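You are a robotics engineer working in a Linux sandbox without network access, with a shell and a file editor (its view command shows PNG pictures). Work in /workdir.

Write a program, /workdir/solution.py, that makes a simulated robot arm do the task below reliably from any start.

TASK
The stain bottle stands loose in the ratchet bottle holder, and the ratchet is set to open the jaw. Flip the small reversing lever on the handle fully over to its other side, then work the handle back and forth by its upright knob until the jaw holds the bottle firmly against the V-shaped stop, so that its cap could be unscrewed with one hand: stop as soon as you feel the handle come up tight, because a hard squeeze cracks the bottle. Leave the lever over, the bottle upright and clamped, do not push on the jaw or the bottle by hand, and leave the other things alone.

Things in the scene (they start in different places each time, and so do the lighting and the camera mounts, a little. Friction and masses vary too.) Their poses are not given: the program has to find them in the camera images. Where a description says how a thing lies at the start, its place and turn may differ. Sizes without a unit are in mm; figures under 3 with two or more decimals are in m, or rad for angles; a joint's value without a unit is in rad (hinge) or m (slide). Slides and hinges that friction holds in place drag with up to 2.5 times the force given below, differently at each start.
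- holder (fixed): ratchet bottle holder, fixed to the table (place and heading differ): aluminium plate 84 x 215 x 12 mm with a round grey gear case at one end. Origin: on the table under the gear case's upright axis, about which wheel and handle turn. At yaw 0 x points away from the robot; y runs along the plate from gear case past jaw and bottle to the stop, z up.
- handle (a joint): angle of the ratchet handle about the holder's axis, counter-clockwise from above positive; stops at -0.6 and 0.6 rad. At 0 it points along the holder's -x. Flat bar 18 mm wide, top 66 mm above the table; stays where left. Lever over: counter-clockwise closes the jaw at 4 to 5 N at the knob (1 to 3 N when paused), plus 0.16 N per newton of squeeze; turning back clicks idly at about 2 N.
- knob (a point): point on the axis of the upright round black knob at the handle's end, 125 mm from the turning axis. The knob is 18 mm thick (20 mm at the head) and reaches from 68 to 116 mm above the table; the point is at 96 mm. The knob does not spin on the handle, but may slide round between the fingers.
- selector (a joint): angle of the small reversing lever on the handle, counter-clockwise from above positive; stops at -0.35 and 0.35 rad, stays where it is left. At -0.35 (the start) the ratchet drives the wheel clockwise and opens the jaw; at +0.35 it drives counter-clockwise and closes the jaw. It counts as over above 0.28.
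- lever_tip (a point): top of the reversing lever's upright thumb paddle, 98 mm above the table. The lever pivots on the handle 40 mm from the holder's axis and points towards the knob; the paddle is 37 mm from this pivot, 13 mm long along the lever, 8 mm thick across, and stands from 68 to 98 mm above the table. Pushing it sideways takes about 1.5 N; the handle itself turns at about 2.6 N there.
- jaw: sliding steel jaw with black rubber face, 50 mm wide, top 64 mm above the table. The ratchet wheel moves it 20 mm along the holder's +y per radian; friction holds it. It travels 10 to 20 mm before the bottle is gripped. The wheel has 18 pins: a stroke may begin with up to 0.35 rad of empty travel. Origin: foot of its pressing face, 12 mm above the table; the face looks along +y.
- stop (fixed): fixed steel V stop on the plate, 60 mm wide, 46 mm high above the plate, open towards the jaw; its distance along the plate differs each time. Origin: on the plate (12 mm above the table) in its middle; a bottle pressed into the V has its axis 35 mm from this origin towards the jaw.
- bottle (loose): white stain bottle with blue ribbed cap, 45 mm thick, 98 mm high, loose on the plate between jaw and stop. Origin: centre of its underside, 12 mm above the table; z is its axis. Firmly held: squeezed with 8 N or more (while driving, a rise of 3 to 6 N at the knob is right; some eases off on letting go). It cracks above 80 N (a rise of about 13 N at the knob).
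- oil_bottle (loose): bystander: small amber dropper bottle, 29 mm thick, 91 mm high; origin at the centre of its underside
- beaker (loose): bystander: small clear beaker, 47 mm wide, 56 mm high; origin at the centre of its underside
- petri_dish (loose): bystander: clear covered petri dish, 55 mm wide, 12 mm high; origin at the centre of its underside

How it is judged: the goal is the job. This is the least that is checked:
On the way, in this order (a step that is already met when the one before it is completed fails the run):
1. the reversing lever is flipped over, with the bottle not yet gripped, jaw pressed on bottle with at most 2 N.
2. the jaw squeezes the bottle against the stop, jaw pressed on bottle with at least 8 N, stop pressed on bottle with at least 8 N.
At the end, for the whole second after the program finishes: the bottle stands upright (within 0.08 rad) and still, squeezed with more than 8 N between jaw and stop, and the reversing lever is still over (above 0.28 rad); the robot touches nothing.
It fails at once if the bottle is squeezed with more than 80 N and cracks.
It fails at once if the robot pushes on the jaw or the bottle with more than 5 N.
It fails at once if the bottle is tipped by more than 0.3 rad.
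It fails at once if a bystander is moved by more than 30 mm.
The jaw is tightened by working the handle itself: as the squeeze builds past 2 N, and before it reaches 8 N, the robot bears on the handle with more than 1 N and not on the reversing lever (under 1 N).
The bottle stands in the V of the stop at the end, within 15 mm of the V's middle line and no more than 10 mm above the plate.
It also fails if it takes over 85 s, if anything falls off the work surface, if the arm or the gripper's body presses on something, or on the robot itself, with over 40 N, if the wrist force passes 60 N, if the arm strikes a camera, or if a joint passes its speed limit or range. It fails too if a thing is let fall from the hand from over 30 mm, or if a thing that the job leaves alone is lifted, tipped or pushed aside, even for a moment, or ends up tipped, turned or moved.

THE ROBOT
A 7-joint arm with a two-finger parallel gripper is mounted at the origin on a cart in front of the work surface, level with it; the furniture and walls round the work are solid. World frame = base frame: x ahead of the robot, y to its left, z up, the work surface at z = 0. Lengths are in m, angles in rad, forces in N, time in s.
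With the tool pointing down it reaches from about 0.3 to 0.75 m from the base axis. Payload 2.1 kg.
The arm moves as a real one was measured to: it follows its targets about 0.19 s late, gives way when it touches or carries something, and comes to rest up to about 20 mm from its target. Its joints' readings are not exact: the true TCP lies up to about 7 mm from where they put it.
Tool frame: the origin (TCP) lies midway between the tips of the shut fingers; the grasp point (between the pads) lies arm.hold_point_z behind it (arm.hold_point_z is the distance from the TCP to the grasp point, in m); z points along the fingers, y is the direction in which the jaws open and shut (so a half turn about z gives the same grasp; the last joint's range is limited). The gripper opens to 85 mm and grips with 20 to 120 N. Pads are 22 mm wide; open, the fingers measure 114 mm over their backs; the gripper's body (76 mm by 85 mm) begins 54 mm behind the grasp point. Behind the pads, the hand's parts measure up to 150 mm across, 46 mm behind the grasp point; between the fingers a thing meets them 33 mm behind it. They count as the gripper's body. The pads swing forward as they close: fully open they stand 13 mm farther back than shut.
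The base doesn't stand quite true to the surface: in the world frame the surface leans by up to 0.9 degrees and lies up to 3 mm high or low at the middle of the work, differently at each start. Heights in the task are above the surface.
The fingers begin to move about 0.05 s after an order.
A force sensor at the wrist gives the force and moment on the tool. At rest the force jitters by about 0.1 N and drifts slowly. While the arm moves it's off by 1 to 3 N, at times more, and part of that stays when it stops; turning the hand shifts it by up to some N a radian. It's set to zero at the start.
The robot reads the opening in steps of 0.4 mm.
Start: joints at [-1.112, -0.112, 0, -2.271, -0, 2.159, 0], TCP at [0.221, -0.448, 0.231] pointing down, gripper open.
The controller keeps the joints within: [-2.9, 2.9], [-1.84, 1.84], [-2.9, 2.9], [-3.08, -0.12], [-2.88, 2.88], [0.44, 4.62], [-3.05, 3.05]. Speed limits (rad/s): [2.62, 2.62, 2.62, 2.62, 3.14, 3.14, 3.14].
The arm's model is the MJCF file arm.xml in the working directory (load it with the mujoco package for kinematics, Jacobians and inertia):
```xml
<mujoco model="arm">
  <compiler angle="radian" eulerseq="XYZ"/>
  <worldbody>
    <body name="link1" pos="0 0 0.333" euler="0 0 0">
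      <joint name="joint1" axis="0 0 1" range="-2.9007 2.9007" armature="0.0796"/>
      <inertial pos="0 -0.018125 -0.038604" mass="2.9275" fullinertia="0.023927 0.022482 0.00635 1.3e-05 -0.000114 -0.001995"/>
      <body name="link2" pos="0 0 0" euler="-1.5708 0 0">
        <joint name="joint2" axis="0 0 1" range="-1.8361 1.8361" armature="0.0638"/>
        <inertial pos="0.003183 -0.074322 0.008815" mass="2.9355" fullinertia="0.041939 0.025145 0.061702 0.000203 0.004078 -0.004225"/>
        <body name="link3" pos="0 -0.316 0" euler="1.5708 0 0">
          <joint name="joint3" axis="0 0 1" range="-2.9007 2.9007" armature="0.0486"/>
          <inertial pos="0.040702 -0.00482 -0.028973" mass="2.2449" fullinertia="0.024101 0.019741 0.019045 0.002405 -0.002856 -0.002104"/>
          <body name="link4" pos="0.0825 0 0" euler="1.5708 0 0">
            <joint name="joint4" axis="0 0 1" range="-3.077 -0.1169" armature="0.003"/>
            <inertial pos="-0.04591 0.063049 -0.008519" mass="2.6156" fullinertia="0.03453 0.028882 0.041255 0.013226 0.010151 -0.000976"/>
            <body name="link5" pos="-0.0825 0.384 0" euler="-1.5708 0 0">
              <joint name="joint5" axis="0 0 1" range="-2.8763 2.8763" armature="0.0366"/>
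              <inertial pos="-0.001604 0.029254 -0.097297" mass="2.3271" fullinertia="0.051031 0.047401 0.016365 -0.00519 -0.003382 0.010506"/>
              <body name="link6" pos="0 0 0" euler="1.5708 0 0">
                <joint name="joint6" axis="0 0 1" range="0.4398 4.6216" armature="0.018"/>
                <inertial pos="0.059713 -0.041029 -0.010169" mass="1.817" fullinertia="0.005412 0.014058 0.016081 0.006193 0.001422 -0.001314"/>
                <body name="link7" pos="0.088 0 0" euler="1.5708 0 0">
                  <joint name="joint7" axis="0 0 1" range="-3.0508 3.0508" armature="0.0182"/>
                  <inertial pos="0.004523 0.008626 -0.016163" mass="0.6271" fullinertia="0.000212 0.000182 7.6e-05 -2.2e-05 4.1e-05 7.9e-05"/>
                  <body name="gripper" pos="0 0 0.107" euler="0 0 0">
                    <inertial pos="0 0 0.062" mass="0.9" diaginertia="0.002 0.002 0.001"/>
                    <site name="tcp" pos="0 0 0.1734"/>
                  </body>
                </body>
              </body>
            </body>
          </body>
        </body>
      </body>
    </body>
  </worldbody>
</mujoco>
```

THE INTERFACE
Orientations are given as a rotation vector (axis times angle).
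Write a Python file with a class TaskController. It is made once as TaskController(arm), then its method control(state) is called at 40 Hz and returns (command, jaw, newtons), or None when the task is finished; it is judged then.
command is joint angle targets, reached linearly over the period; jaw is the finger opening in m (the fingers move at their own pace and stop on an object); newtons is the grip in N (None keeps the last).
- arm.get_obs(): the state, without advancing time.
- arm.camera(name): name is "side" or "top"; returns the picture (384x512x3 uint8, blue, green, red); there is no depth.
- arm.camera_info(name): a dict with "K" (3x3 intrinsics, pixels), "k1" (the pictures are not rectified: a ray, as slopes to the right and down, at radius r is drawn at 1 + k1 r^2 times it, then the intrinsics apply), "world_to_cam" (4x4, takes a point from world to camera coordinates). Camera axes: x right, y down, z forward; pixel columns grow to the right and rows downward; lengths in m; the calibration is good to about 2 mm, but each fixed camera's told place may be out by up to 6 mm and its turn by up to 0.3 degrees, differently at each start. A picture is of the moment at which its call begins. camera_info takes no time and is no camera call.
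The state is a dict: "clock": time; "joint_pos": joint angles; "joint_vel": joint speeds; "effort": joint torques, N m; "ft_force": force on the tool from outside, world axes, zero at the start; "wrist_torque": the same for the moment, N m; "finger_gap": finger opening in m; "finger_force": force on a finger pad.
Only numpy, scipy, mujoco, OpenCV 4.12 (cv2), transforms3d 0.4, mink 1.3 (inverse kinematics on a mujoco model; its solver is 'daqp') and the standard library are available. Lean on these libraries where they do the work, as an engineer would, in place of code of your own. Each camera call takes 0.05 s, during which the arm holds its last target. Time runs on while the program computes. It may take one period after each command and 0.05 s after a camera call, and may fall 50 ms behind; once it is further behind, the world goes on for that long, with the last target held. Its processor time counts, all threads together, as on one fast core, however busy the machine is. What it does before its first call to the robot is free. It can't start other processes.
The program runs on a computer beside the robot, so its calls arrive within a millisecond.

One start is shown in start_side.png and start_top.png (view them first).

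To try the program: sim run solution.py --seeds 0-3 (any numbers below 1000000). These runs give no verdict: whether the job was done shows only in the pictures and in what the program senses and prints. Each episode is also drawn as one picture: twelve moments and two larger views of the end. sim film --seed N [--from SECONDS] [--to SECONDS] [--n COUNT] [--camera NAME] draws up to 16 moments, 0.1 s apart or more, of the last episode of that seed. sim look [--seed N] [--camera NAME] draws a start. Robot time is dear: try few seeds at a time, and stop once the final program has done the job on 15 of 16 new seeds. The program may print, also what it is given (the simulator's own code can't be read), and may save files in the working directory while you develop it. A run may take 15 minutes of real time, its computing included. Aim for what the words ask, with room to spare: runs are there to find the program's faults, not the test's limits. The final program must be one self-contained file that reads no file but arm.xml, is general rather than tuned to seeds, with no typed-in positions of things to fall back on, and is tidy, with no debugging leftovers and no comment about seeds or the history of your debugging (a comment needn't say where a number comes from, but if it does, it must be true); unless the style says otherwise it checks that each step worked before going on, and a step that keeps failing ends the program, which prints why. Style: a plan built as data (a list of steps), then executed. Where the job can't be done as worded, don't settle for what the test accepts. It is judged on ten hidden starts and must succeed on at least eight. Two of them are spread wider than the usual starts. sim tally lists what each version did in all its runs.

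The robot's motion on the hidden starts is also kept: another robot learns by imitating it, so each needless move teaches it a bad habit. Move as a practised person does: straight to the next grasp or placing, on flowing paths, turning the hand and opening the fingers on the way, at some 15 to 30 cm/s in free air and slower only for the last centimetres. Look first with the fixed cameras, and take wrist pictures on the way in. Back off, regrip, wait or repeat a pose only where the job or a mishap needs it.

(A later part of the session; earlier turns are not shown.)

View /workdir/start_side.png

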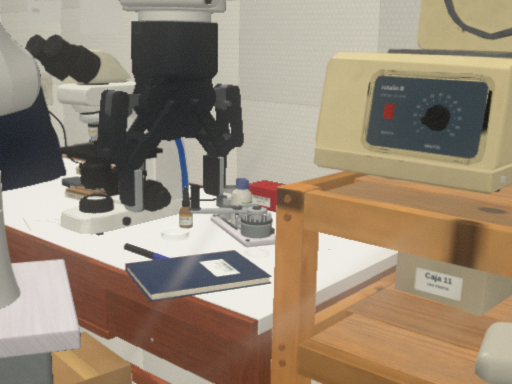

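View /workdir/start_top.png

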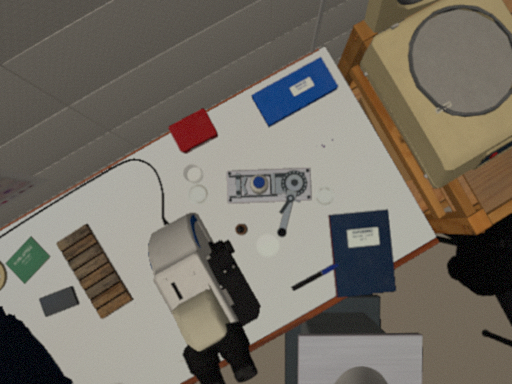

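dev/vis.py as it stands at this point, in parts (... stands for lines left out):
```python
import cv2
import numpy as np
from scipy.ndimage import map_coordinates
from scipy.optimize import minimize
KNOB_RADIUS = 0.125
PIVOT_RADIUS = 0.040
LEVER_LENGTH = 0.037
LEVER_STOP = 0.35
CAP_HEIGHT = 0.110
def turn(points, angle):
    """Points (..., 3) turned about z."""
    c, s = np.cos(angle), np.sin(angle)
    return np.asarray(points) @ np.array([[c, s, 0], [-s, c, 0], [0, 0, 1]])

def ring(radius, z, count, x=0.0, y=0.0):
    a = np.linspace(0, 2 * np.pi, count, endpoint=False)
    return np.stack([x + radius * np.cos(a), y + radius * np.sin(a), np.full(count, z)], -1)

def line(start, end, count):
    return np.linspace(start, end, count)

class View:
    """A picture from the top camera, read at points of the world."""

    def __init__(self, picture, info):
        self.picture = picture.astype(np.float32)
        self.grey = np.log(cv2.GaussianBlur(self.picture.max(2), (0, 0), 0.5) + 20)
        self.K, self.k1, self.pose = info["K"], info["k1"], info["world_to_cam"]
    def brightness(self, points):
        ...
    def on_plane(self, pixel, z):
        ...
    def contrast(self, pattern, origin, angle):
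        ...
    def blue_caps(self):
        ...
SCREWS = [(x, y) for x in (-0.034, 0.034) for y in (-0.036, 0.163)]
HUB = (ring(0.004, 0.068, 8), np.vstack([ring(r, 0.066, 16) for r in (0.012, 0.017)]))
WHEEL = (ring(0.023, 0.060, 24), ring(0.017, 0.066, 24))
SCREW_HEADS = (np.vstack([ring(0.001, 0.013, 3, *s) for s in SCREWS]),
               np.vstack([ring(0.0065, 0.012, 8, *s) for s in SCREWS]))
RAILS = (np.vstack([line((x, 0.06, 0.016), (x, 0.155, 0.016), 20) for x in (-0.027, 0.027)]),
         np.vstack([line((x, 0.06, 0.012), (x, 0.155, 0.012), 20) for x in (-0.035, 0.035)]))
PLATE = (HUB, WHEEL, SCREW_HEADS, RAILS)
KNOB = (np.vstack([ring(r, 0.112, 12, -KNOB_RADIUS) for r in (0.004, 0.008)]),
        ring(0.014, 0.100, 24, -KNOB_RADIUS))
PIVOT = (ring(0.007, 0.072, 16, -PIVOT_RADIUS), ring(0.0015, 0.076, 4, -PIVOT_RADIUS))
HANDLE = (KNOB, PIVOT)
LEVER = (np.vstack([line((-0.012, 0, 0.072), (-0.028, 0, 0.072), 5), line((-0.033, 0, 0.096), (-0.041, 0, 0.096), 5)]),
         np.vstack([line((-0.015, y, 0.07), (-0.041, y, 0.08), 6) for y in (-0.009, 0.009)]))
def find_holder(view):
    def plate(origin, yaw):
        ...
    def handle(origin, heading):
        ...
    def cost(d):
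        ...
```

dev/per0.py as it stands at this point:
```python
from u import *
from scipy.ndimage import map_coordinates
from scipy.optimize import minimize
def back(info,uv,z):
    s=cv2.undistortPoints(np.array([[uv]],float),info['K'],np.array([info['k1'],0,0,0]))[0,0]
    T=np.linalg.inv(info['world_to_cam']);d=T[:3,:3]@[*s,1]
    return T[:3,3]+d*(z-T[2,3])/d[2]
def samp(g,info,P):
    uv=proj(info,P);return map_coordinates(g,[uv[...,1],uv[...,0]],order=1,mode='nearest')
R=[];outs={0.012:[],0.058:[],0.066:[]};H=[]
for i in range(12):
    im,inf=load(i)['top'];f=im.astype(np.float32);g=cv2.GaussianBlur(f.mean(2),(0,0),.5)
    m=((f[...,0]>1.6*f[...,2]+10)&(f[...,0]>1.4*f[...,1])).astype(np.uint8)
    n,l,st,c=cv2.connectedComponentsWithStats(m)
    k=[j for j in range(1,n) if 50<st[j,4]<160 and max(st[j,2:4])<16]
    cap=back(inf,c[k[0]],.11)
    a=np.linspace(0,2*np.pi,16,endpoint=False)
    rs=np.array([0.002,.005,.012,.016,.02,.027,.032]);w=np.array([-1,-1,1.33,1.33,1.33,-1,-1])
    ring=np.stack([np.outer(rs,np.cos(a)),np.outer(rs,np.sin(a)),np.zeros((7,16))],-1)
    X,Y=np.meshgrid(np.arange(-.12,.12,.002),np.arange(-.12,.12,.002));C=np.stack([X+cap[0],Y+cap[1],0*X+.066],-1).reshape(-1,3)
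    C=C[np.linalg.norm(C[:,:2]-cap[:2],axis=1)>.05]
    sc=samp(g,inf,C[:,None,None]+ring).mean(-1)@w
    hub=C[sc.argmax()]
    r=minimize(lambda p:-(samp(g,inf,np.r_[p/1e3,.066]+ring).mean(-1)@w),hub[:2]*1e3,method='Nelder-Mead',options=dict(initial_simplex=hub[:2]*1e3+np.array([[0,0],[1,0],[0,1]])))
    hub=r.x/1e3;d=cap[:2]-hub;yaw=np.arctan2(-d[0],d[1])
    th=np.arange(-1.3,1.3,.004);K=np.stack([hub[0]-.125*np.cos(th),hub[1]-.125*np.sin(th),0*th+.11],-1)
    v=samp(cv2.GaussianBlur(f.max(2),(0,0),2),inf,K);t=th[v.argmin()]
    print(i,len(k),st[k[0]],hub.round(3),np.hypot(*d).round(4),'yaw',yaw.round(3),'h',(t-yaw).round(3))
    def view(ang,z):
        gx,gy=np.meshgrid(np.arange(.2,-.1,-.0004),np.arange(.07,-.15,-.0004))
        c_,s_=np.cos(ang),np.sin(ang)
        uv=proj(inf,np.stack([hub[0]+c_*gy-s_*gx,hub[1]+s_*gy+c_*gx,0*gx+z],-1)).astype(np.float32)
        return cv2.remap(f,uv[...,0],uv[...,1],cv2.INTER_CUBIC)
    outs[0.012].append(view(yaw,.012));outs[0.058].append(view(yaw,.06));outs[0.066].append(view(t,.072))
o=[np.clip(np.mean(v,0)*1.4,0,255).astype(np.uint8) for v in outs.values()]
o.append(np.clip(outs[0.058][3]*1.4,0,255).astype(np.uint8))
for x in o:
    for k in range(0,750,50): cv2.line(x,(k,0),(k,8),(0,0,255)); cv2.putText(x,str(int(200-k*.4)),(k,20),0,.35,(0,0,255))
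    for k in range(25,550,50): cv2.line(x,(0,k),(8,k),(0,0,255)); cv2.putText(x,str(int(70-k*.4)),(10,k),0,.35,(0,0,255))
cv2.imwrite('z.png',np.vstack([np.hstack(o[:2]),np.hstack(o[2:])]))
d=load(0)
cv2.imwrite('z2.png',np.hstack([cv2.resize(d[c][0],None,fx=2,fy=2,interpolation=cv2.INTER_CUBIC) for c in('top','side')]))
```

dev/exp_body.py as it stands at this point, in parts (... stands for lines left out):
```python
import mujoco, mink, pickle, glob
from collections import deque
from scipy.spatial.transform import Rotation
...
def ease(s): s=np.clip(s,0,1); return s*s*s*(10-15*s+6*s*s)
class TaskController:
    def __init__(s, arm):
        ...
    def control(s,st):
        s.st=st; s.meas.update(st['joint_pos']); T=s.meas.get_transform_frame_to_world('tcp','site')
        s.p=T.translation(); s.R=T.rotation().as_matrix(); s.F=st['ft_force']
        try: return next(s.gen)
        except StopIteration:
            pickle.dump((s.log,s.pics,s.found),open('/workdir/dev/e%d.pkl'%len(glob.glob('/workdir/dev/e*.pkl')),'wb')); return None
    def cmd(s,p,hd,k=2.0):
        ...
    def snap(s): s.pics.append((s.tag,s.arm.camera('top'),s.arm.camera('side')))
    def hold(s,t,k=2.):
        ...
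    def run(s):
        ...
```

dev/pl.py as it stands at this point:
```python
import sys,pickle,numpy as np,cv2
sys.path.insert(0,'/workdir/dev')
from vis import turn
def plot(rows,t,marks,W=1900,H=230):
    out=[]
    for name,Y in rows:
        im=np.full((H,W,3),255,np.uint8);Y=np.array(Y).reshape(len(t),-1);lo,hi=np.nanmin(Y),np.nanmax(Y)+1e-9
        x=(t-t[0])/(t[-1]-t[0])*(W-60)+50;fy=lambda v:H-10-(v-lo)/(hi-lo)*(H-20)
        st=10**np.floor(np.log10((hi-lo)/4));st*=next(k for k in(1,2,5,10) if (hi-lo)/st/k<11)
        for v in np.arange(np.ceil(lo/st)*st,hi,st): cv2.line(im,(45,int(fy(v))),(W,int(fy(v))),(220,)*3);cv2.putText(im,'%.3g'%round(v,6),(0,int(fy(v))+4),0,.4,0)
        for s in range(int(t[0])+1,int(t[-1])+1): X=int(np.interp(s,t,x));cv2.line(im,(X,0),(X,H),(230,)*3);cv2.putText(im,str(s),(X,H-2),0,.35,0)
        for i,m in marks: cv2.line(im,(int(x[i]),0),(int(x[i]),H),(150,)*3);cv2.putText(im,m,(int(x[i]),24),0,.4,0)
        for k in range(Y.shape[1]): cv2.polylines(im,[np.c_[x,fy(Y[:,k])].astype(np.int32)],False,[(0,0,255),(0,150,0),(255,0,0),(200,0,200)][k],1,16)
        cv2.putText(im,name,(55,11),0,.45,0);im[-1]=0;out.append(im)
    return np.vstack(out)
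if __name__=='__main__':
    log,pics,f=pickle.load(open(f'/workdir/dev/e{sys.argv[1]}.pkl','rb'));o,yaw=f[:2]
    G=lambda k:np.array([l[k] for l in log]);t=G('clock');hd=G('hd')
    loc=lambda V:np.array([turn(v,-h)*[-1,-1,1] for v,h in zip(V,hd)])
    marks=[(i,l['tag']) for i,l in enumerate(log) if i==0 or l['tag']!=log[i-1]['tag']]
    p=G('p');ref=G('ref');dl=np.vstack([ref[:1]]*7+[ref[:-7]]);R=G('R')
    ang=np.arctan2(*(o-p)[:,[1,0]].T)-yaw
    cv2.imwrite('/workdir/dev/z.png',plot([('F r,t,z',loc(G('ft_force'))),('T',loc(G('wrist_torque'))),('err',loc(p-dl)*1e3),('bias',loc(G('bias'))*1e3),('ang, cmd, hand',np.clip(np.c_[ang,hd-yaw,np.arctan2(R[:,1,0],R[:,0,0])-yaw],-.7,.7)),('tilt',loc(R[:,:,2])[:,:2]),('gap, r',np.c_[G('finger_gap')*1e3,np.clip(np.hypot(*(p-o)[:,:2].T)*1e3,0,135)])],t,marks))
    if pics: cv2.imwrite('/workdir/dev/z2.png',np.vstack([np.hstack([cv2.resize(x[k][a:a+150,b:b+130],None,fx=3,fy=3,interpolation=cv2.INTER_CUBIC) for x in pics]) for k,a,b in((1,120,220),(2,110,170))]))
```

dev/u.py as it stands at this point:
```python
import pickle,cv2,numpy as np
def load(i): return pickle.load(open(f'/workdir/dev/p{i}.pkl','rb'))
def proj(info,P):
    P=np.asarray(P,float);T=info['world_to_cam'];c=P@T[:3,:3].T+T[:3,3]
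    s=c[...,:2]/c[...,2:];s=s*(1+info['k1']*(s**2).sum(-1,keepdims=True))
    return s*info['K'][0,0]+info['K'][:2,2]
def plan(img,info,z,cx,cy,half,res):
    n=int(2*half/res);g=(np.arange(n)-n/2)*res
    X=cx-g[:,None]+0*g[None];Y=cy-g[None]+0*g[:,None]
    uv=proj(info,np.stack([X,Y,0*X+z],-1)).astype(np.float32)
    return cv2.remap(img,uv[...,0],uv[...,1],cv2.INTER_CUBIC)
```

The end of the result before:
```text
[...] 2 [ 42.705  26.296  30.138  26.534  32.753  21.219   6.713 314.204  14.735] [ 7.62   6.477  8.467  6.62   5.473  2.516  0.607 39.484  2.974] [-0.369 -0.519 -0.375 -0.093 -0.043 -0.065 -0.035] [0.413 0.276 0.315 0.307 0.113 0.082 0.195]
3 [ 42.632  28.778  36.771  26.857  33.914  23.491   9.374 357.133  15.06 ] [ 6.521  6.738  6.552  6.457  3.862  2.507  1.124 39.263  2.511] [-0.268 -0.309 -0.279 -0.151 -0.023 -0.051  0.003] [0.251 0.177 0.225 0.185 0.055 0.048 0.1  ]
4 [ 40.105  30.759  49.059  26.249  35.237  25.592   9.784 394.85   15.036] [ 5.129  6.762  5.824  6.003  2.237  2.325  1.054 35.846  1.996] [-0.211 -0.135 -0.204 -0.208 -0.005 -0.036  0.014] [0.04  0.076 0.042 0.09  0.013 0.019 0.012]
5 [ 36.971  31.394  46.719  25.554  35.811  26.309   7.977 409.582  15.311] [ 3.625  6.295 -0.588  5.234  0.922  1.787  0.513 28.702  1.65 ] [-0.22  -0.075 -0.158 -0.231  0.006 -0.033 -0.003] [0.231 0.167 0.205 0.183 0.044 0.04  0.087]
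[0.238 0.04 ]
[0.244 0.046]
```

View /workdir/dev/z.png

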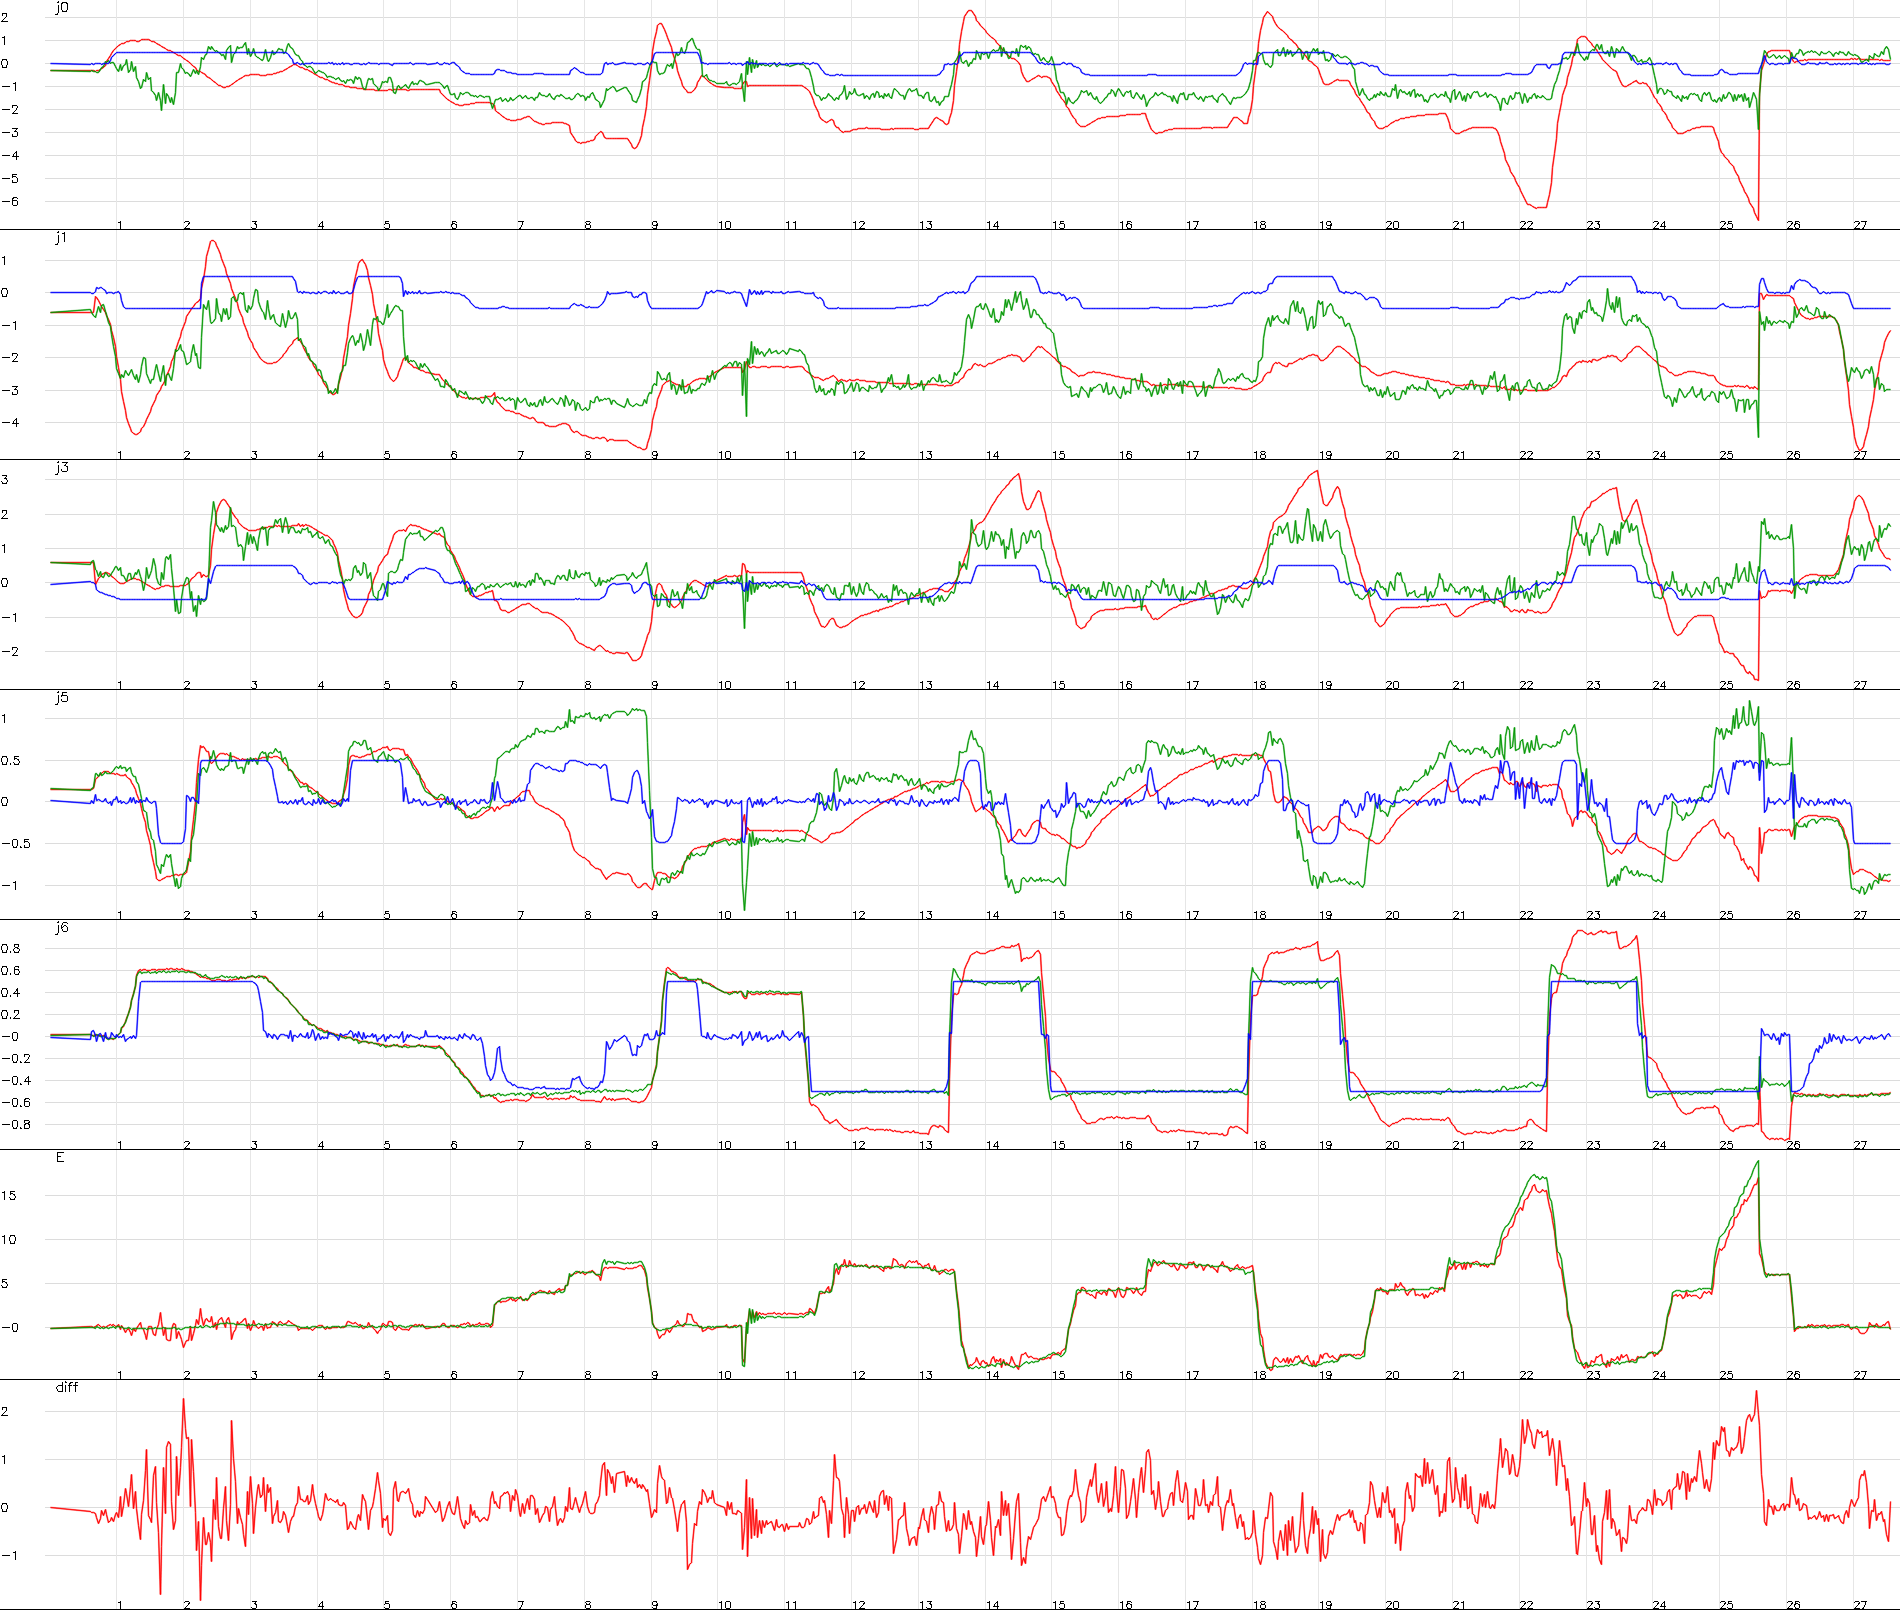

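```bash
cd /workdir; cat > solution.py <<'E'
"""Clamp the stain bottle in the ratchet holder.

The top camera finds the holder. The open fingers come down astride the reversing lever and
sweep it over, slide out along the handle to the knob, and work it until it comes up tight.
All moves at the holder are polar about its axis, with the hand turning as the handle does.
"""
from collections import deque
from dataclasses import dataclass
from typing import Callable

import cv2
import mink
import mujoco
import numpy as np
from scipy.interpolate import BPoly
from scipy.ndimage import gaussian_filter1d, map_coordinates
from scipy.optimize import minimize
from scipy.spatial.transform import Rotation

DT = 0.025

# The holder (m, rad).
KNOB_RADIUS = 0.125
PIVOT_RADIUS = 0.040
CAP_HEIGHT = 0.110
HANDLE_STOP = 0.6
PIN_PITCH = 2 * np.pi / 18
LOOSE_TRAVEL = 0.5          # the wheel turns at least this far before the bottle is gripped

# Flipping the lever. Angles are the hand's, about the holder's axis, from the handle's line.
STRADDLE_GAP = 0.046
LEVER_RADIUS = 0.075
LEVER_HEIGHT = 0.080
STRADDLE_ANGLE = -0.17      # the paddle is midway between the fingers
TOUCH_ANGLE = 0.054         # the trailing finger meets the paddle
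OVER_ANGLE = 0.416          # the lever is on its other stop
FLIP_SPEED = 0.55
TOUCH_FORCE = 0.6
STOP_FORCE = 6.0            # more than the stiffest lever takes

# Working the handle. Forces are as felt at the knob.
KNOB_HEIGHT = 0.088
GRIP_FORCE = 20.0
STROKE_LIMIT = 0.49
STROKE_SPARE = 0.07         # swung back beyond a whole number of pins, so the pawl drops in
DRIVE_SPEED = 0.40
CREEP_SPEED = 0.08
RETURN_SPEED = 1.3
SNUG_RISE = 1.3
TIGHT_RISE = 4.5
JAM_FORCE = 15.0
MAX_WHEEL_TURN = 2.0

# The room: a free lane runs across the bench between the shelf and the microscope.
LANE_ACROSS = np.array([-0.5, 0.87, 0.0])
LANE = (-0.275, 0.0)        # where along LANE_ACROSS the hand has room on both sides
SHELF_BERTH = np.array([-0.02, 0.25, 0.02])  # the first part of the way in, round the shelf


class StepFailed(Exception):
    """A step did not have the effect it should."""


def turn(points, angle):
    """Points (..., 3) turned about z."""
    c, s = np.cos(angle), np.sin(angle)
    return np.asarray(points) @ np.array([[c, s, 0], [-s, c, 0], [0, 0, 1]])


# ---------------------------------------------------------------------------------- seeing

def ring(radius, z, count, x=0.0, y=0.0):
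    a = np.linspace(0, 2 * np.pi, count, endpoint=False)
    return np.stack([x + radius * np.cos(a), y + radius * np.sin(a), np.full(count, z)], -1)


def strips(offset, z):
    return np.vstack([np.linspace((x, 0.060, z), (x, 0.155, z), 20) for x in (-offset, offset)])


# Each marking is a pair: points that look dark from above, and lighter points beside them.
SCREWS = [(x, y) for x in (-0.034, 0.034) for y in (-0.036, 0.163)]
PLATE_MARKINGS = {
    "hub": (ring(0.004, 0.068, 8), np.vstack([ring(r, 0.066, 16) for r in (0.012, 0.017)])),
    "wheel": (ring(0.023, 0.060, 24), ring(0.017, 0.066, 24)),
    "screws": (np.vstack([ring(0.001, 0.013, 3, *s) for s in SCREWS]),
               np.vstack([ring(0.0065, 0.012, 8, *s) for s in SCREWS])),
    "rails": (strips(0.027, 0.016), strips(0.035, 0.012)),
}
HANDLE_MARKINGS = {
    "knob": (np.vstack([ring(r, 0.112, 12, -KNOB_RADIUS) for r in (0.004, 0.008)]),
             ring(0.014, 0.100, 24, -KNOB_RADIUS)),
    "pivot": (ring(0.007, 0.072, 16, -PIVOT_RADIUS), ring(0.0015, 0.076, 4, -PIVOT_RADIUS)),
}
MIN_CONTRAST = 0.17


class TopView:
    """A picture from the top camera, read at points of the world."""

    def __init__(self, picture, info):
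        self.picture = picture.astype(np.float32)
        self.grey = np.log(cv2.GaussianBlur(self.picture.max(2), (0, 0), 0.5) + 20)
        self.K, self.k1, self.pose = info["K"], info["k1"], info["world_to_cam"]

    def brightness(self, points):
        seen = points @ self.pose[:3, :3].T + self.pose[:3, 3]
        ray = seen[..., :2] / seen[..., 2:]
        ray = ray * (1 + self.k1 * (ray ** 2).sum(-1, keepdims=True))
        pixel = ray * np.diag(self.K)[:2] + self.K[:2, 2]
        return map_coordinates(self.grey, [pixel[..., 1], pixel[..., 0]], order=1, mode="nearest")

    def on_plane(self, pixel, z):
        distortion = np.array([self.k1, 0, 0, 0])
        ray = cv2.undistortPoints(np.array([[pixel]], float), self.K, distortion)
        to_world = np.linalg.inv(self.pose)
        way = to_world[:3, :3] @ np.append(ray, 1)
        return to_world[:3, 3] + way * (z - to_world[2, 3]) / way[2]

    def contrast(self, markings, origin, angle):
        """Mean light-to-dark contrast of the markings, laid at each origin given."""
        origin = np.asarray(origin)[..., None, :]
        return np.mean([self.brightness(origin + turn(light, angle)).mean(-1)
                        - self.brightness(origin + turn(dark, angle)).mean(-1)
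                        for dark, light in markings.values()], axis=0)

    def blue_caps(self):
        """World positions of the small, round blue patches."""
        blue, green, red = cv2.split(self.picture)
        mask = ((blue > 1.3 * red + 10) & (blue > 1.25 * green)).astype(np.uint8)
        _, _, stats, centres = cv2.connectedComponentsWithStats(mask)
        return [self.on_plane(centre, CAP_HEIGHT)
                for (_, _, width, height, area), centre in zip(stats, centres)
                if area > 35 and max(width, height) < 18 and area > 0.5 * width * height]


@dataclass
class Holder:
    origin: np.ndarray
    yaw: float
    handle: float

    def pose(self, angle, radius, z):
        """Hand pose (x, y, z, heading) over the line that a handle at this angle would take."""
        heading = self.yaw + angle
        return np.append(self.origin + turn((-radius, 0, z), heading), heading)

    def angle_of(self, point):
        inward = turn(self.origin - point, -self.yaw)
        return np.arctan2(inward[1], inward[0])

    def outward(self, angle):
        return turn((-1, 0, 0), self.yaw + angle)

    def forward(self, angle):
        return turn((0, -1, 0), self.yaw + angle)


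def find_holder(view):
    """Try the plate's markings all round each blue cap, then the handle's, then refine both."""
    cap_to_axis = np.array([(x, -y, -CAP_HEIGHT) for x in np.arange(-0.012, 0.013, 0.003)
                            for y in np.arange(0.075, 0.106, 0.003)])
    guesses = []
    for cap in view.blue_caps():
        for yaw in np.arange(-1.4, 1.4, 0.03):
            origins = cap + turn(cap_to_axis, yaw)
            scores = view.contrast(PLATE_MARKINGS, origins, yaw)
            guesses.append((scores.max(), origins[scores.argmax()], yaw))
    if not guesses:
        raise StepFailed("the bottle's blue cap is not in view")
    _, origin, yaw = max(guesses, key=lambda guess: guess[0])
    heading = max(yaw + np.arange(-HANDLE_STOP, HANDLE_STOP, 0.02),
                  key=lambda angle: view.contrast(HANDLE_MARKINGS, origin, angle))

    def contrasts(fit):
        at = (fit[0], fit[1], 0)
        return np.array([view.contrast(PLATE_MARKINGS, at, fit[2]),
                         view.contrast(HANDLE_MARKINGS, at, fit[3])])

    start = np.array([origin[0], origin[1], yaw, heading])
    simplex = np.vstack([start, start + np.diag([0.001, 0.001, 0.01, 0.01])])
    fit = minimize(lambda fit: -contrasts(fit) @ (2, 1), start, method="Nelder-Mead",
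                   options={"initial_simplex": simplex, "xatol": 3e-4, "fatol": 1e-3}).x
    if contrasts(fit).min() < MIN_CONTRAST:
        raise StepFailed("nothing round the blue cap looks like the holder")
    return Holder(np.array([fit[0], fit[1], 0]), fit[2], fit[3] - fit[2])


# ---------------------------------------------------------------------------------- moving

class Hand:
    """Keeps the downward-pointing hand on its path, and reads the wrist sensor."""

    # The arm's springs, dampers and friction, fitted to its logged torques.
    JOINT_STIFFNESS = np.diag([40, 30, 50, 25, 35, 25, 10])
    FLANGE_STIFFNESS = np.diag([400, 400, 400, 15, 15, 15])
    JOINT_DAMPING = np.diag([4, 6, 5, 5, 3, 2, 1])
    FLANGE_DAMPING = np.diag([37, 37, 37, 2, 2, 2])
    FRICTION = np.array([0.8, 1.0, 0.7, 0.7, 0.5, 0.6, 0.4])
    DELAY_TICKS = 4
    SENSOR_TO_PADS = 0.243

    def __init__(self, state):
        model = mujoco.MjModel.from_xml_path("arm.xml")
        self.measured = mink.Configuration(model)
        self.planned = mink.Configuration(model, state["joint_pos"])
        self.reach = mink.FrameTask("tcp", "site", position_cost=1.0, orientation_cost=0.5)
        self.posture = mink.PostureTask(model, cost=[0, 0, 0.1, 0, 0, 0, 0])
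        self.posture.set_target(state["joint_pos"])
        self.range = model.jnt_range.T + [[0.02], [-0.02]]
        self.recent = deque([self.planned.q] * self.DELAY_TICKS, maxlen=self.DELAY_TICKS)
        self.speed = np.zeros(7)
        self.trim = np.zeros(7)
        self.loads = deque(maxlen=6)
        self.zero = np.zeros(6)
        self.gap = state["finger_gap"]
        self.sense(state)
        self.target = self.pose

    def sense(self, state):
        self.state = state
        self.measured.update(state["joint_pos"])
        tcp = self.measured.get_transform_frame_to_world("tcp", "site")
        x_axis = tcp.rotation().as_matrix()[:, 0]
        self.position = tcp.translation()
        self.pose = np.append(self.position, np.arctan2(x_axis[1], x_axis[0]))
        self.loads.append(np.append(state["ft_force"], state["wrist_torque"]))

    def tare(self):
        self.zero = np.mean(self.loads, axis=0)

    @property
    def force(self):
        """Force on the fingers. Its level part comes from the moment, which is far steadier."""
        _, _, up, about_x, about_y, _ = self.loads[-1] - self.zero
        return np.array([-about_y / self.SENSOR_TO_PADS, about_x / self.SENSOR_TO_PADS, up])

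    @property
    def twist(self):
        return self.loads[-1][5] - self.zero[5]

    def command(self, target, yielding=False):
        """One tick's command towards a pose. A yielding hand does not fight errors of place."""
        self.target = target
        down = Rotation.from_euler("xz", [np.pi, target[3]]).as_matrix()
        self.reach.set_target(
            mink.SE3.from_rotation_and_translation(mink.SO3.from_matrix(down), target[:3]))
        for _ in range(2):
            step = mink.solve_ik(self.planned, [self.reach, self.posture], 1.0, "daqp", 1e-6)
            self.planned.integrate_inplace(step, 1.0)
        joints = self.planned.q
        change = 0.6 * ((joints - self.recent[-1]) / DT - self.speed)
        self.speed += change
        error = np.zeros(7) if yielding else self.recent[0] - self.state["joint_pos"]
        self.trim = np.clip(self.trim + 3.5 * DT * error, -0.08, 0.08)
        self.recent.append(joints)

        jacobian = self.planned.get_frame_jacobian("gripper", "body")
        stiffness = self.JOINT_STIFFNESS + jacobian.T @ self.FLANGE_STIFFNESS @ jacobian
        damping = self.JOINT_DAMPING + jacobian.T @ self.FLANGE_DAMPING @ jacobian
        torque = (self.planned.get_inertia_matrix() @ change * (0.7 / DT) + damping @ self.speed
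                  + self.FRICTION * np.tanh(self.speed / 0.015))
        order = joints + np.linalg.solve(stiffness, torque) + self.trim + 0.4 * error
        return np.clip(order, *self.range), self.gap, GRIP_FORCE

    def wait(self, seconds, yielding=False):
        for _ in range(round(seconds / DT)):
            yield self.command(self.target, yielding)

    def follow(self, *poses, speed=0.28, last_speed=0.07, bump=np.inf):
        """Flow along the Bezier curve through these control poses, slowing for the last 3 cm."""
        curve = BPoly(np.array([self.target, *poses])[:, None], [0, 1])(np.linspace(0, 1, 400))
        pieces = np.linalg.norm(np.diff(curve, axis=0) * (1, 1, 1, 0.03), axis=1) + 1e-9
        done = np.append(0, np.cumsum(pieces))
        gone = done[:-1] + pieces / 2
        left = done[-1] - gone
        speeds = np.minimum.reduce([np.full_like(gone, speed), np.sqrt(1.4 * gone), np.sqrt(0.8 * left),
                                    np.sqrt(last_speed ** 2 + 0.9 * np.maximum(left - 0.03, 0))])
        times = np.append(0, np.cumsum(pieces / speeds))
        ticks = np.arange(-3 * DT, times[-1] + 4 * DT, DT)
        path = np.stack([np.interp(ticks, times, column) for column in curve.T], axis=1)
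        for pose in gaussian_filter1d(path, 2.0, axis=0, mode="nearest"):
            yield self.command(pose)
            if np.linalg.norm(self.force) > bump:
                raise StepFailed("the fingers ran into something")


def ramp(value, goal, rate):
    """The value one tick later, on its way to the goal at this rate."""
    return value + np.clip(goal - value, -rate * DT, rate * DT)


# ---------------------------------------------------------------------------------- the job

@dataclass
class Step:
    name: str
    run: Callable
    recover: Callable = None    # puts things right for another try; without it there is one try
    tries: int = 3


class TaskController:
    def __init__(self, arm):
        self.arm = arm
        self.hand = None
        self.holder = None
        self.plan = [
            Step("find the holder", self.look, recover=self.pause),
            Step("straddle the lever", self.straddle_lever, recover=self.dodge),
            Step("flip the lever", self.flip_lever, recover=self.reach_lower),
            Step("take the knob", self.take_knob, recover=self.shift_grip),
            Step("ratchet until tight", self.ratchet),
            Step("let go", self.let_go),
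        ]
        self.commands = self.execute()

    def control(self, state):
        if self.hand is None:
            self.hand = Hand(state)
        self.hand.sense(state)
        return next(self.commands, None)

    def execute(self):
        for step in self.plan:
            tries = step.tries if step.recover else 1
            for attempt in range(1, tries + 1):
                try:
                    if attempt > 1:
                        yield from step.recover()
                    yield from step.run()
                    break
                except StepFailed as reason:
                    print(f"could not {step.name} (try {attempt} of {tries}): {reason}")
            else:
                print("giving up")
                return
        print("done: the lever is over and the bottle is clamped")

    def effort(self, radius):
        """The hand's counter-clockwise moment about the holder's axis, as a force at this radius."""
        forward = self.holder.forward(self.holder.angle_of(self.hand.position))
        return -self.hand.force @ forward - self.hand.twist / radius

    def look(self):
        self.holder = find_holder(TopView(self.arm.camera("top"), self.arm.camera_info("top")))
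        yield self.hand.command(self.hand.target)

    def pause(self):
        yield from self.hand.wait(0.2)

    def straddle_lever(self):
        hand, holder = self.hand, self.holder
        hand.gap = STRADDLE_GAP
        high, above, goal = (holder.pose(holder.handle + STRADDLE_ANGLE, LEVER_RADIUS, z)
                             for z in (0.24, 0.17, LEVER_HEIGHT))
        way = [above, goal]
        if np.linalg.norm(goal[:2] - hand.position[:2]) > 0.1:
            berth = np.append(hand.position + SHELF_BERTH, (hand.target[3] + goal[3]) / 2)
            way = [berth, (berth + 2 * high) / 3, high, above] + way
        yield from hand.follow(*way, bump=8.0)
        yield from hand.wait(0.15)
        if np.linalg.norm(hand.position - goal[:3]) > 0.008:
            raise StepFailed("the hand did not get down beside the paddle")

    def dodge(self):
        yield from ()

    def reach_lower(self):
        yield from ()

    def shift_grip(self):
        yield from ()

    def flip_lever(self):
        """Sweep the trailing finger through the paddle's travel until its stop is felt."""
        hand, holder = self.hand, self.holder
        hand.tare()
        throw = OVER_ANGLE - TOUCH_ANGLE
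        angle, speed = holder.handle + STRADDLE_ANGLE, 0.0
        touched_at, drag, felt = None, [], deque([0.0], maxlen=3)
        while True:
            speed = ramp(speed, FLIP_SPEED, 4.0)
            angle += speed * DT
            yield hand.command(holder.pose(angle, LEVER_RADIUS, LEVER_HEIGHT))
            at = holder.angle_of(hand.position)
            felt.append(self.effort(LEVER_RADIUS))
            force = np.median(felt)
            if touched_at is None:
                if force > TOUCH_FORCE:
                    touched_at = at - FLIP_SPEED * DT
                elif at > holder.handle + TOUCH_ANGLE + 0.35:
                    raise StepFailed("the finger missed the paddle")
            elif at - touched_at < 0.8 * throw:
                drag.append(force)
                if force > 2 * STOP_FORCE:
                    raise StepFailed("the lever is blocked")
            elif at - touched_at > throw and force > min(STOP_FORCE, 1.4 * np.median(drag)):
                break
            elif force > 2 * STOP_FORCE:
                break
            elif at > HANDLE_STOP + OVER_ANGLE + 0.2:
                raise StepFailed("the lever's stop was not felt")
        yield from hand.wait(0.1, yielding=True)
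        offset = (touched_at - holder.handle - TOUCH_ANGLE) * LEVER_RADIUS
        holder.origin = holder.origin + offset * holder.forward(holder.handle)
        holder.handle = holder.angle_of(hand.position) - OVER_ANGLE

    def take_knob(self):
        hand, holder = self.hand, self.holder
        centred = holder.pose(holder.handle + 0.03, LEVER_RADIUS + 0.008, KNOB_HEIGHT - 0.005)
        yield from hand.follow(centred, holder.pose(holder.handle, KNOB_RADIUS, KNOB_HEIGHT),
                               speed=0.16, last_speed=0.12, bump=15.0)
        yield from hand.wait(0.1)
        hand.tare()
        while hand.gap > 0.005:
            hand.gap = ramp(hand.gap, 0.0, 0.12)
            yield hand.command(hand.target, yielding=hand.state["finger_gap"] < 0.034)
        hand.gap = 0.0
        yield from hand.wait(0.1, yielding=True)
        if not 0.0155 < hand.state["finger_gap"] < 0.023:
            raise StepFailed("the fingers did not close on the knob")

    def stroke_range(self):
        """Ends of the longest whole-pin stroke that keeps the hand in the free lane."""
        angles = np.linspace(-STROKE_LIMIT, STROKE_LIMIT, 99)
        across = np.array([self.holder.pose(a, KNOB_RADIUS, 0)[:3] for a in angles]) @ LANE_ACROSS
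        outside = np.maximum(0, np.maximum(LANE[0] - across, across - LANE[1]))
        choices = []
        for pins in (2, 1):
            length = pins * PIN_PITCH + STROKE_SPARE
            for top in angles[angles >= length - STROKE_LIMIT]:
                worst = outside[(angles <= top) & (angles >= top - length)].max()
                choices.append((round(worst, 2), -pins, -top, top - length, top))
        return min(choices)[-2:]

    def swing(self, speed):
        """One tick of turning the gripped knob; the hand gives way along the handle and in height."""
        hand, holder = self.hand, self.holder
        at = holder.angle_of(hand.position)
        self.aim += speed * DT
        self.radius += 0.002 * DT * hand.force @ holder.outward(at)
        self.height += 0.002 * DT * hand.force[2]
        if hand.state["finger_gap"] < 0.012:
            raise StepFailed("the knob slipped out of the fingers")
        return hand.command(holder.pose(self.aim, self.radius, self.height), yielding=True)

    def swing_back(self, goal):
        while (left := self.holder.angle_of(self.hand.position) - goal) > 0.02:
            ahead = left + self.speed * self.hand.DELAY_TICKS * DT
            wanted = min(RETURN_SPEED, np.sqrt(7.0 * max(ahead, 0.005)))
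            self.speed = ramp(self.speed, -wanted, 6.0)
            yield self.swing(self.speed)
            if self.effort(KNOB_RADIUS) < -JAM_FORCE:
                raise StepFailed("the handle will not swing back")

    def drive(self, goal):
        """A closing stroke. Returns whether the handle came up tight."""
        start = self.holder.angle_of(self.hand.position)
        felt, steady = deque(maxlen=3), []
        while True:
            at = self.holder.angle_of(self.hand.position)
            start = min(start, at)
            felt.append(self.effort(KNOB_RADIUS))
            force = np.median(felt)
            if self.drag is None:
                # Past one pin the pawl must be driving, and the bottle cannot yet be gripped.
                if at - start > PIN_PITCH + 0.02:
                    steady.append(force)
                if at - start > LOOSE_TRAVEL - 0.07:
                    self.drag = np.median(steady)
                if force > JAM_FORCE:
                    raise StepFailed("the handle is jammed")
            rise = 0.0 if self.drag is None else force - self.drag
            if rise > TIGHT_RISE:
                if at > HANDLE_STOP - 0.04:
                    return False
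                return True
            snug = rise > SNUG_RISE
            if at > goal + (0.04 if snug else -DRIVE_SPEED * 0.13) and self.drag is not None:
                return False
            self.speed = ramp(self.speed, CREEP_SPEED if snug else DRIVE_SPEED, 12.0 if snug else 6.0)
            yield self.swing(self.speed)

    def ratchet(self):
        holder = self.holder
        self.aim = holder.angle_of(self.hand.target[:3])
        self.radius, self.height, self.speed, self.drag = KNOB_RADIUS, KNOB_HEIGHT, 0.0, None
        bottom, top = self.stroke_range()
        if top - self.aim < LOOSE_TRAVEL - 0.07:
            yield from self.swing_back(bottom)
        for _ in range(int(MAX_WHEEL_TURN / (top - bottom)) + 2):
            if (yield from self.drive(top)):
                return
            yield from self.swing_back(bottom)
        raise StepFailed("the handle never came up tight")

    def let_go(self):
        hand, holder = self.hand, self.holder
        slack = holder.angle_of(hand.position) + 0.02
        while self.aim > slack:
            self.speed = ramp(self.speed, -0.4, 6.0)
            yield self.swing(self.speed)
        hand.gap = STRADDLE_GAP
        yield from hand.wait(0.2, yielding=True)
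        yield from hand.follow(hand.target + (0, 0, 0.07, 0), last_speed=0.2)
        yield from hand.wait(0.1)
        if hand.state["finger_gap"] < 0.03 or np.linalg.norm(hand.force) > 4.0:
            raise StepFailed("the hand is not free")
E
cat > dev/tail.py <<'E'

import pickle, glob, sys
_Base=TaskController
class TaskController(_Base):
    def __init__(s,arm):
        super().__init__(arm); s.log=[]; s.pics=[]; s.h0=None
    def control(s,st):
        out=super().control(st); h=s.hand
        g=s.commands; names=[]
        while g is not None and getattr(g,'gi_frame',None) is not None: names.append(g.gi_code.co_name); g=g.gi_yieldfrom
        names=[n for n in names if n not in('execute','follow','wait')]
        if s.holder is not None and s.h0 is None: s.h0=(s.holder.origin.copy(),s.holder.yaw,s.holder.handle)
        if out is None:
            s.pics.append(('end',s.arm.camera('top'),s.arm.camera('side')))
            n=len(glob.glob('/workdir/dev/e*.pkl')); print('log',n,'holder',np.round(s.h0[0],3),np.round(s.h0[1:],2),'shift',np.round((s.holder.origin-s.h0[0])*1e3,1))
            pickle.dump((s.log,s.pics,(s.holder.origin,s.holder.yaw,s.h0)),open(f'/workdir/dev/e{n}.pkl','wb'))
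        else:
            s.log.append(dict(st,p=h.position.copy(),pose=h.pose.copy(),ref=h.target.copy(),qc=out[0],tag=names[-1] if names else '',f=h.force,tw=h.twist,E=s.effort(.125),El=s.effort(.075),at=s.holder.angle_of(h.position),org=s.holder.origin.copy(),hh=s.holder.handle))
        return out
E
cat > dev/pl2.py <<'E'
import sys,pickle,numpy as np,cv2
from pl import plot,turn
def rows_of(log,f,short=False):
    o,yaw=f[:2]
    G=lambda k:np.array([l[k] for l in log]);t=G('clock');ref=G('ref');hd=ref[:,3];p=G('p')
    loc=lambda V:np.array([turn(v,-h)*[-1,-1,1] for v,h in zip(V,hd)])
    marks=[(i,l['tag']) for i,l in enumerate(log) if i==0 or l['tag']!=log[i-1]['tag']]
    dl=np.vstack([ref[:1]]*4+[ref[:-4]]);F=loc(G('f'))
    lev=np.array([l['tag']=='flip_lever' for l in log])
    rows=[('Fr,Fz,E,twist',np.c_[F[:,0],F[:,2],np.where(lev,G('El'),G('E')),G('tw')/.125]),('err r t z',loc(p-dl[:,:3])*1e3),('angle, ref',np.clip(np.c_[G('at'),hd-yaw],-.7,1.1)),('speed',np.linalg.norm(np.gradient(p,t,axis=0),axis=1)),('gap r z',np.clip(np.c_[G('finger_gap')*1e3,np.hypot(*(p-G('org'))[:,:2].T)*1e3,p[:,2]*1e3],0,140))]
    return plot(rows[:1] if short else rows,t,marks,H=300 if short else 260)
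if __name__=='__main__':
    L=[pickle.load(open(f'/workdir/dev/e{n}.pkl','rb')) for n in sys.argv[1:]]
    cv2.imwrite('/workdir/dev/z.png',np.vstack([rows_of(l[0],l[2],len(L)>1) for l in L]))
E
cat > dev/sur.py <<'E'
import sys;sys.path.insert(0,'/workdir');sys.path.insert(0,'/workdir/dev')
import numpy as np,mujoco,cv2,time
exec(open('/workdir/solution.py').read()+open('/workdir/dev/tail.py').read())
from u import load; from pl2 import rows_of
def run(i,fs):
    D=load(i)
    class A:
        camera=lambda s,n:D[n][0]
        camera_info=lambda s,n:D[n][1]
    m=mujoco.MjModel.from_xml_path('arm.xml');m.opt.timestep=.001;m.dof_frictionloss[:]=np.array([.95,1.2,1,.8,.8,.75,.5])*fs;m.dof_solimp[:,:2]=.99;m.dof_armature[:]+=.03;d=mujoco.MjData(m);d.qpos[:]=D['st']['joint_pos'];mujoco.mj_forward(m,d)
    c=TaskController(A());Q=[d.qpos.copy()]*5;jp=np.zeros((3,7));jr=jp.copy();mv=0
    for k in range(400):
        out=c.control(dict(clock=d.time,joint_pos=d.qpos.copy(),ft_force=np.zeros(3),wrist_torque=np.zeros(3),finger_gap=.046));Q.append(out[0])
        if c.log[-1]['tag']=='flip_lever' and c.log[-1]['at']>c.holder.handle+.36:break
        for j in range(25):
            qd=Q[-5]+(Q[-4]-Q[-5])*(j+1)/25;mujoco.mj_jacBody(m,d,jp,jr,m.nbody-1);J=np.vstack([jp,jr])
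            d.qfrc_applied[:]=d.qfrc_bias+(Hand.JOINT_STIFFNESS+J.T@Hand.FLANGE_STIFFNESS@J)@(qd-d.qpos)-(Hand.JOINT_DAMPING+J.T@Hand.FLANGE_DAMPING@J)@d.qvel+np.array([.4,1.6,0,-.6,0,.2,0]);mujoco.mj_step(m,d)
    p=np.array([l['p'] for l in c.log]);g=p[[l['tag']=='straddle_lever' for l in c.log]];e=g[-1]
    print(i,'shelf',np.hypot(*(p[:,:2]-[.413,-.233]).T).min().round(3),'centrif',np.hypot(*(p[:,:2]-[.512,-.137]).T).min().round(3),'off at z=.135,.12',[np.hypot(*(g[np.argmax(g[:,2]<z)]-e)[:2]).round(4) for z in(.135,.12,.1)],c.stroke_range())
    return rows_of(c.log,(c.holder.origin,c.holder.yaw))
cv2.imwrite('/workdir/dev/z.png',[run(4,1.),run(7,.7),run(0,1.3),run(5,1)][0])
E
python dev/sur.py
```

View /workdir/dev/z.png

```text
4 shelf 0.115 centrif 0.12 off at z=.135,.12 [np.float64(0.0044), np.float64(0.0025), np.float64(0.0009)] (np.float64(-0.27813170079773175), np.float64(0.49))
7 shelf 0.158 centrif 0.217 off at z=.135,.12 [np.float64(0.0044), np.float64(0.0016), np.float64(0.0006)] (np.float64(-0.27813170079773175), np.float64(0.49))
0 shelf 0.128 centrif 0.154 off at z=.135,.12 [np.float64(0.004), np.float64(0.0028), np.float64(0.0013)] (np.float64(-0.27813170079773175), np.float64(0.49))
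5 shelf 0.135 centrif 0.164 off at z=.135,.12 [np.float64(0.0038), np.float64(0.0015), np.float64(0.001)] (np.float64(-0.27813170079773175), np.float64(0.49))
```

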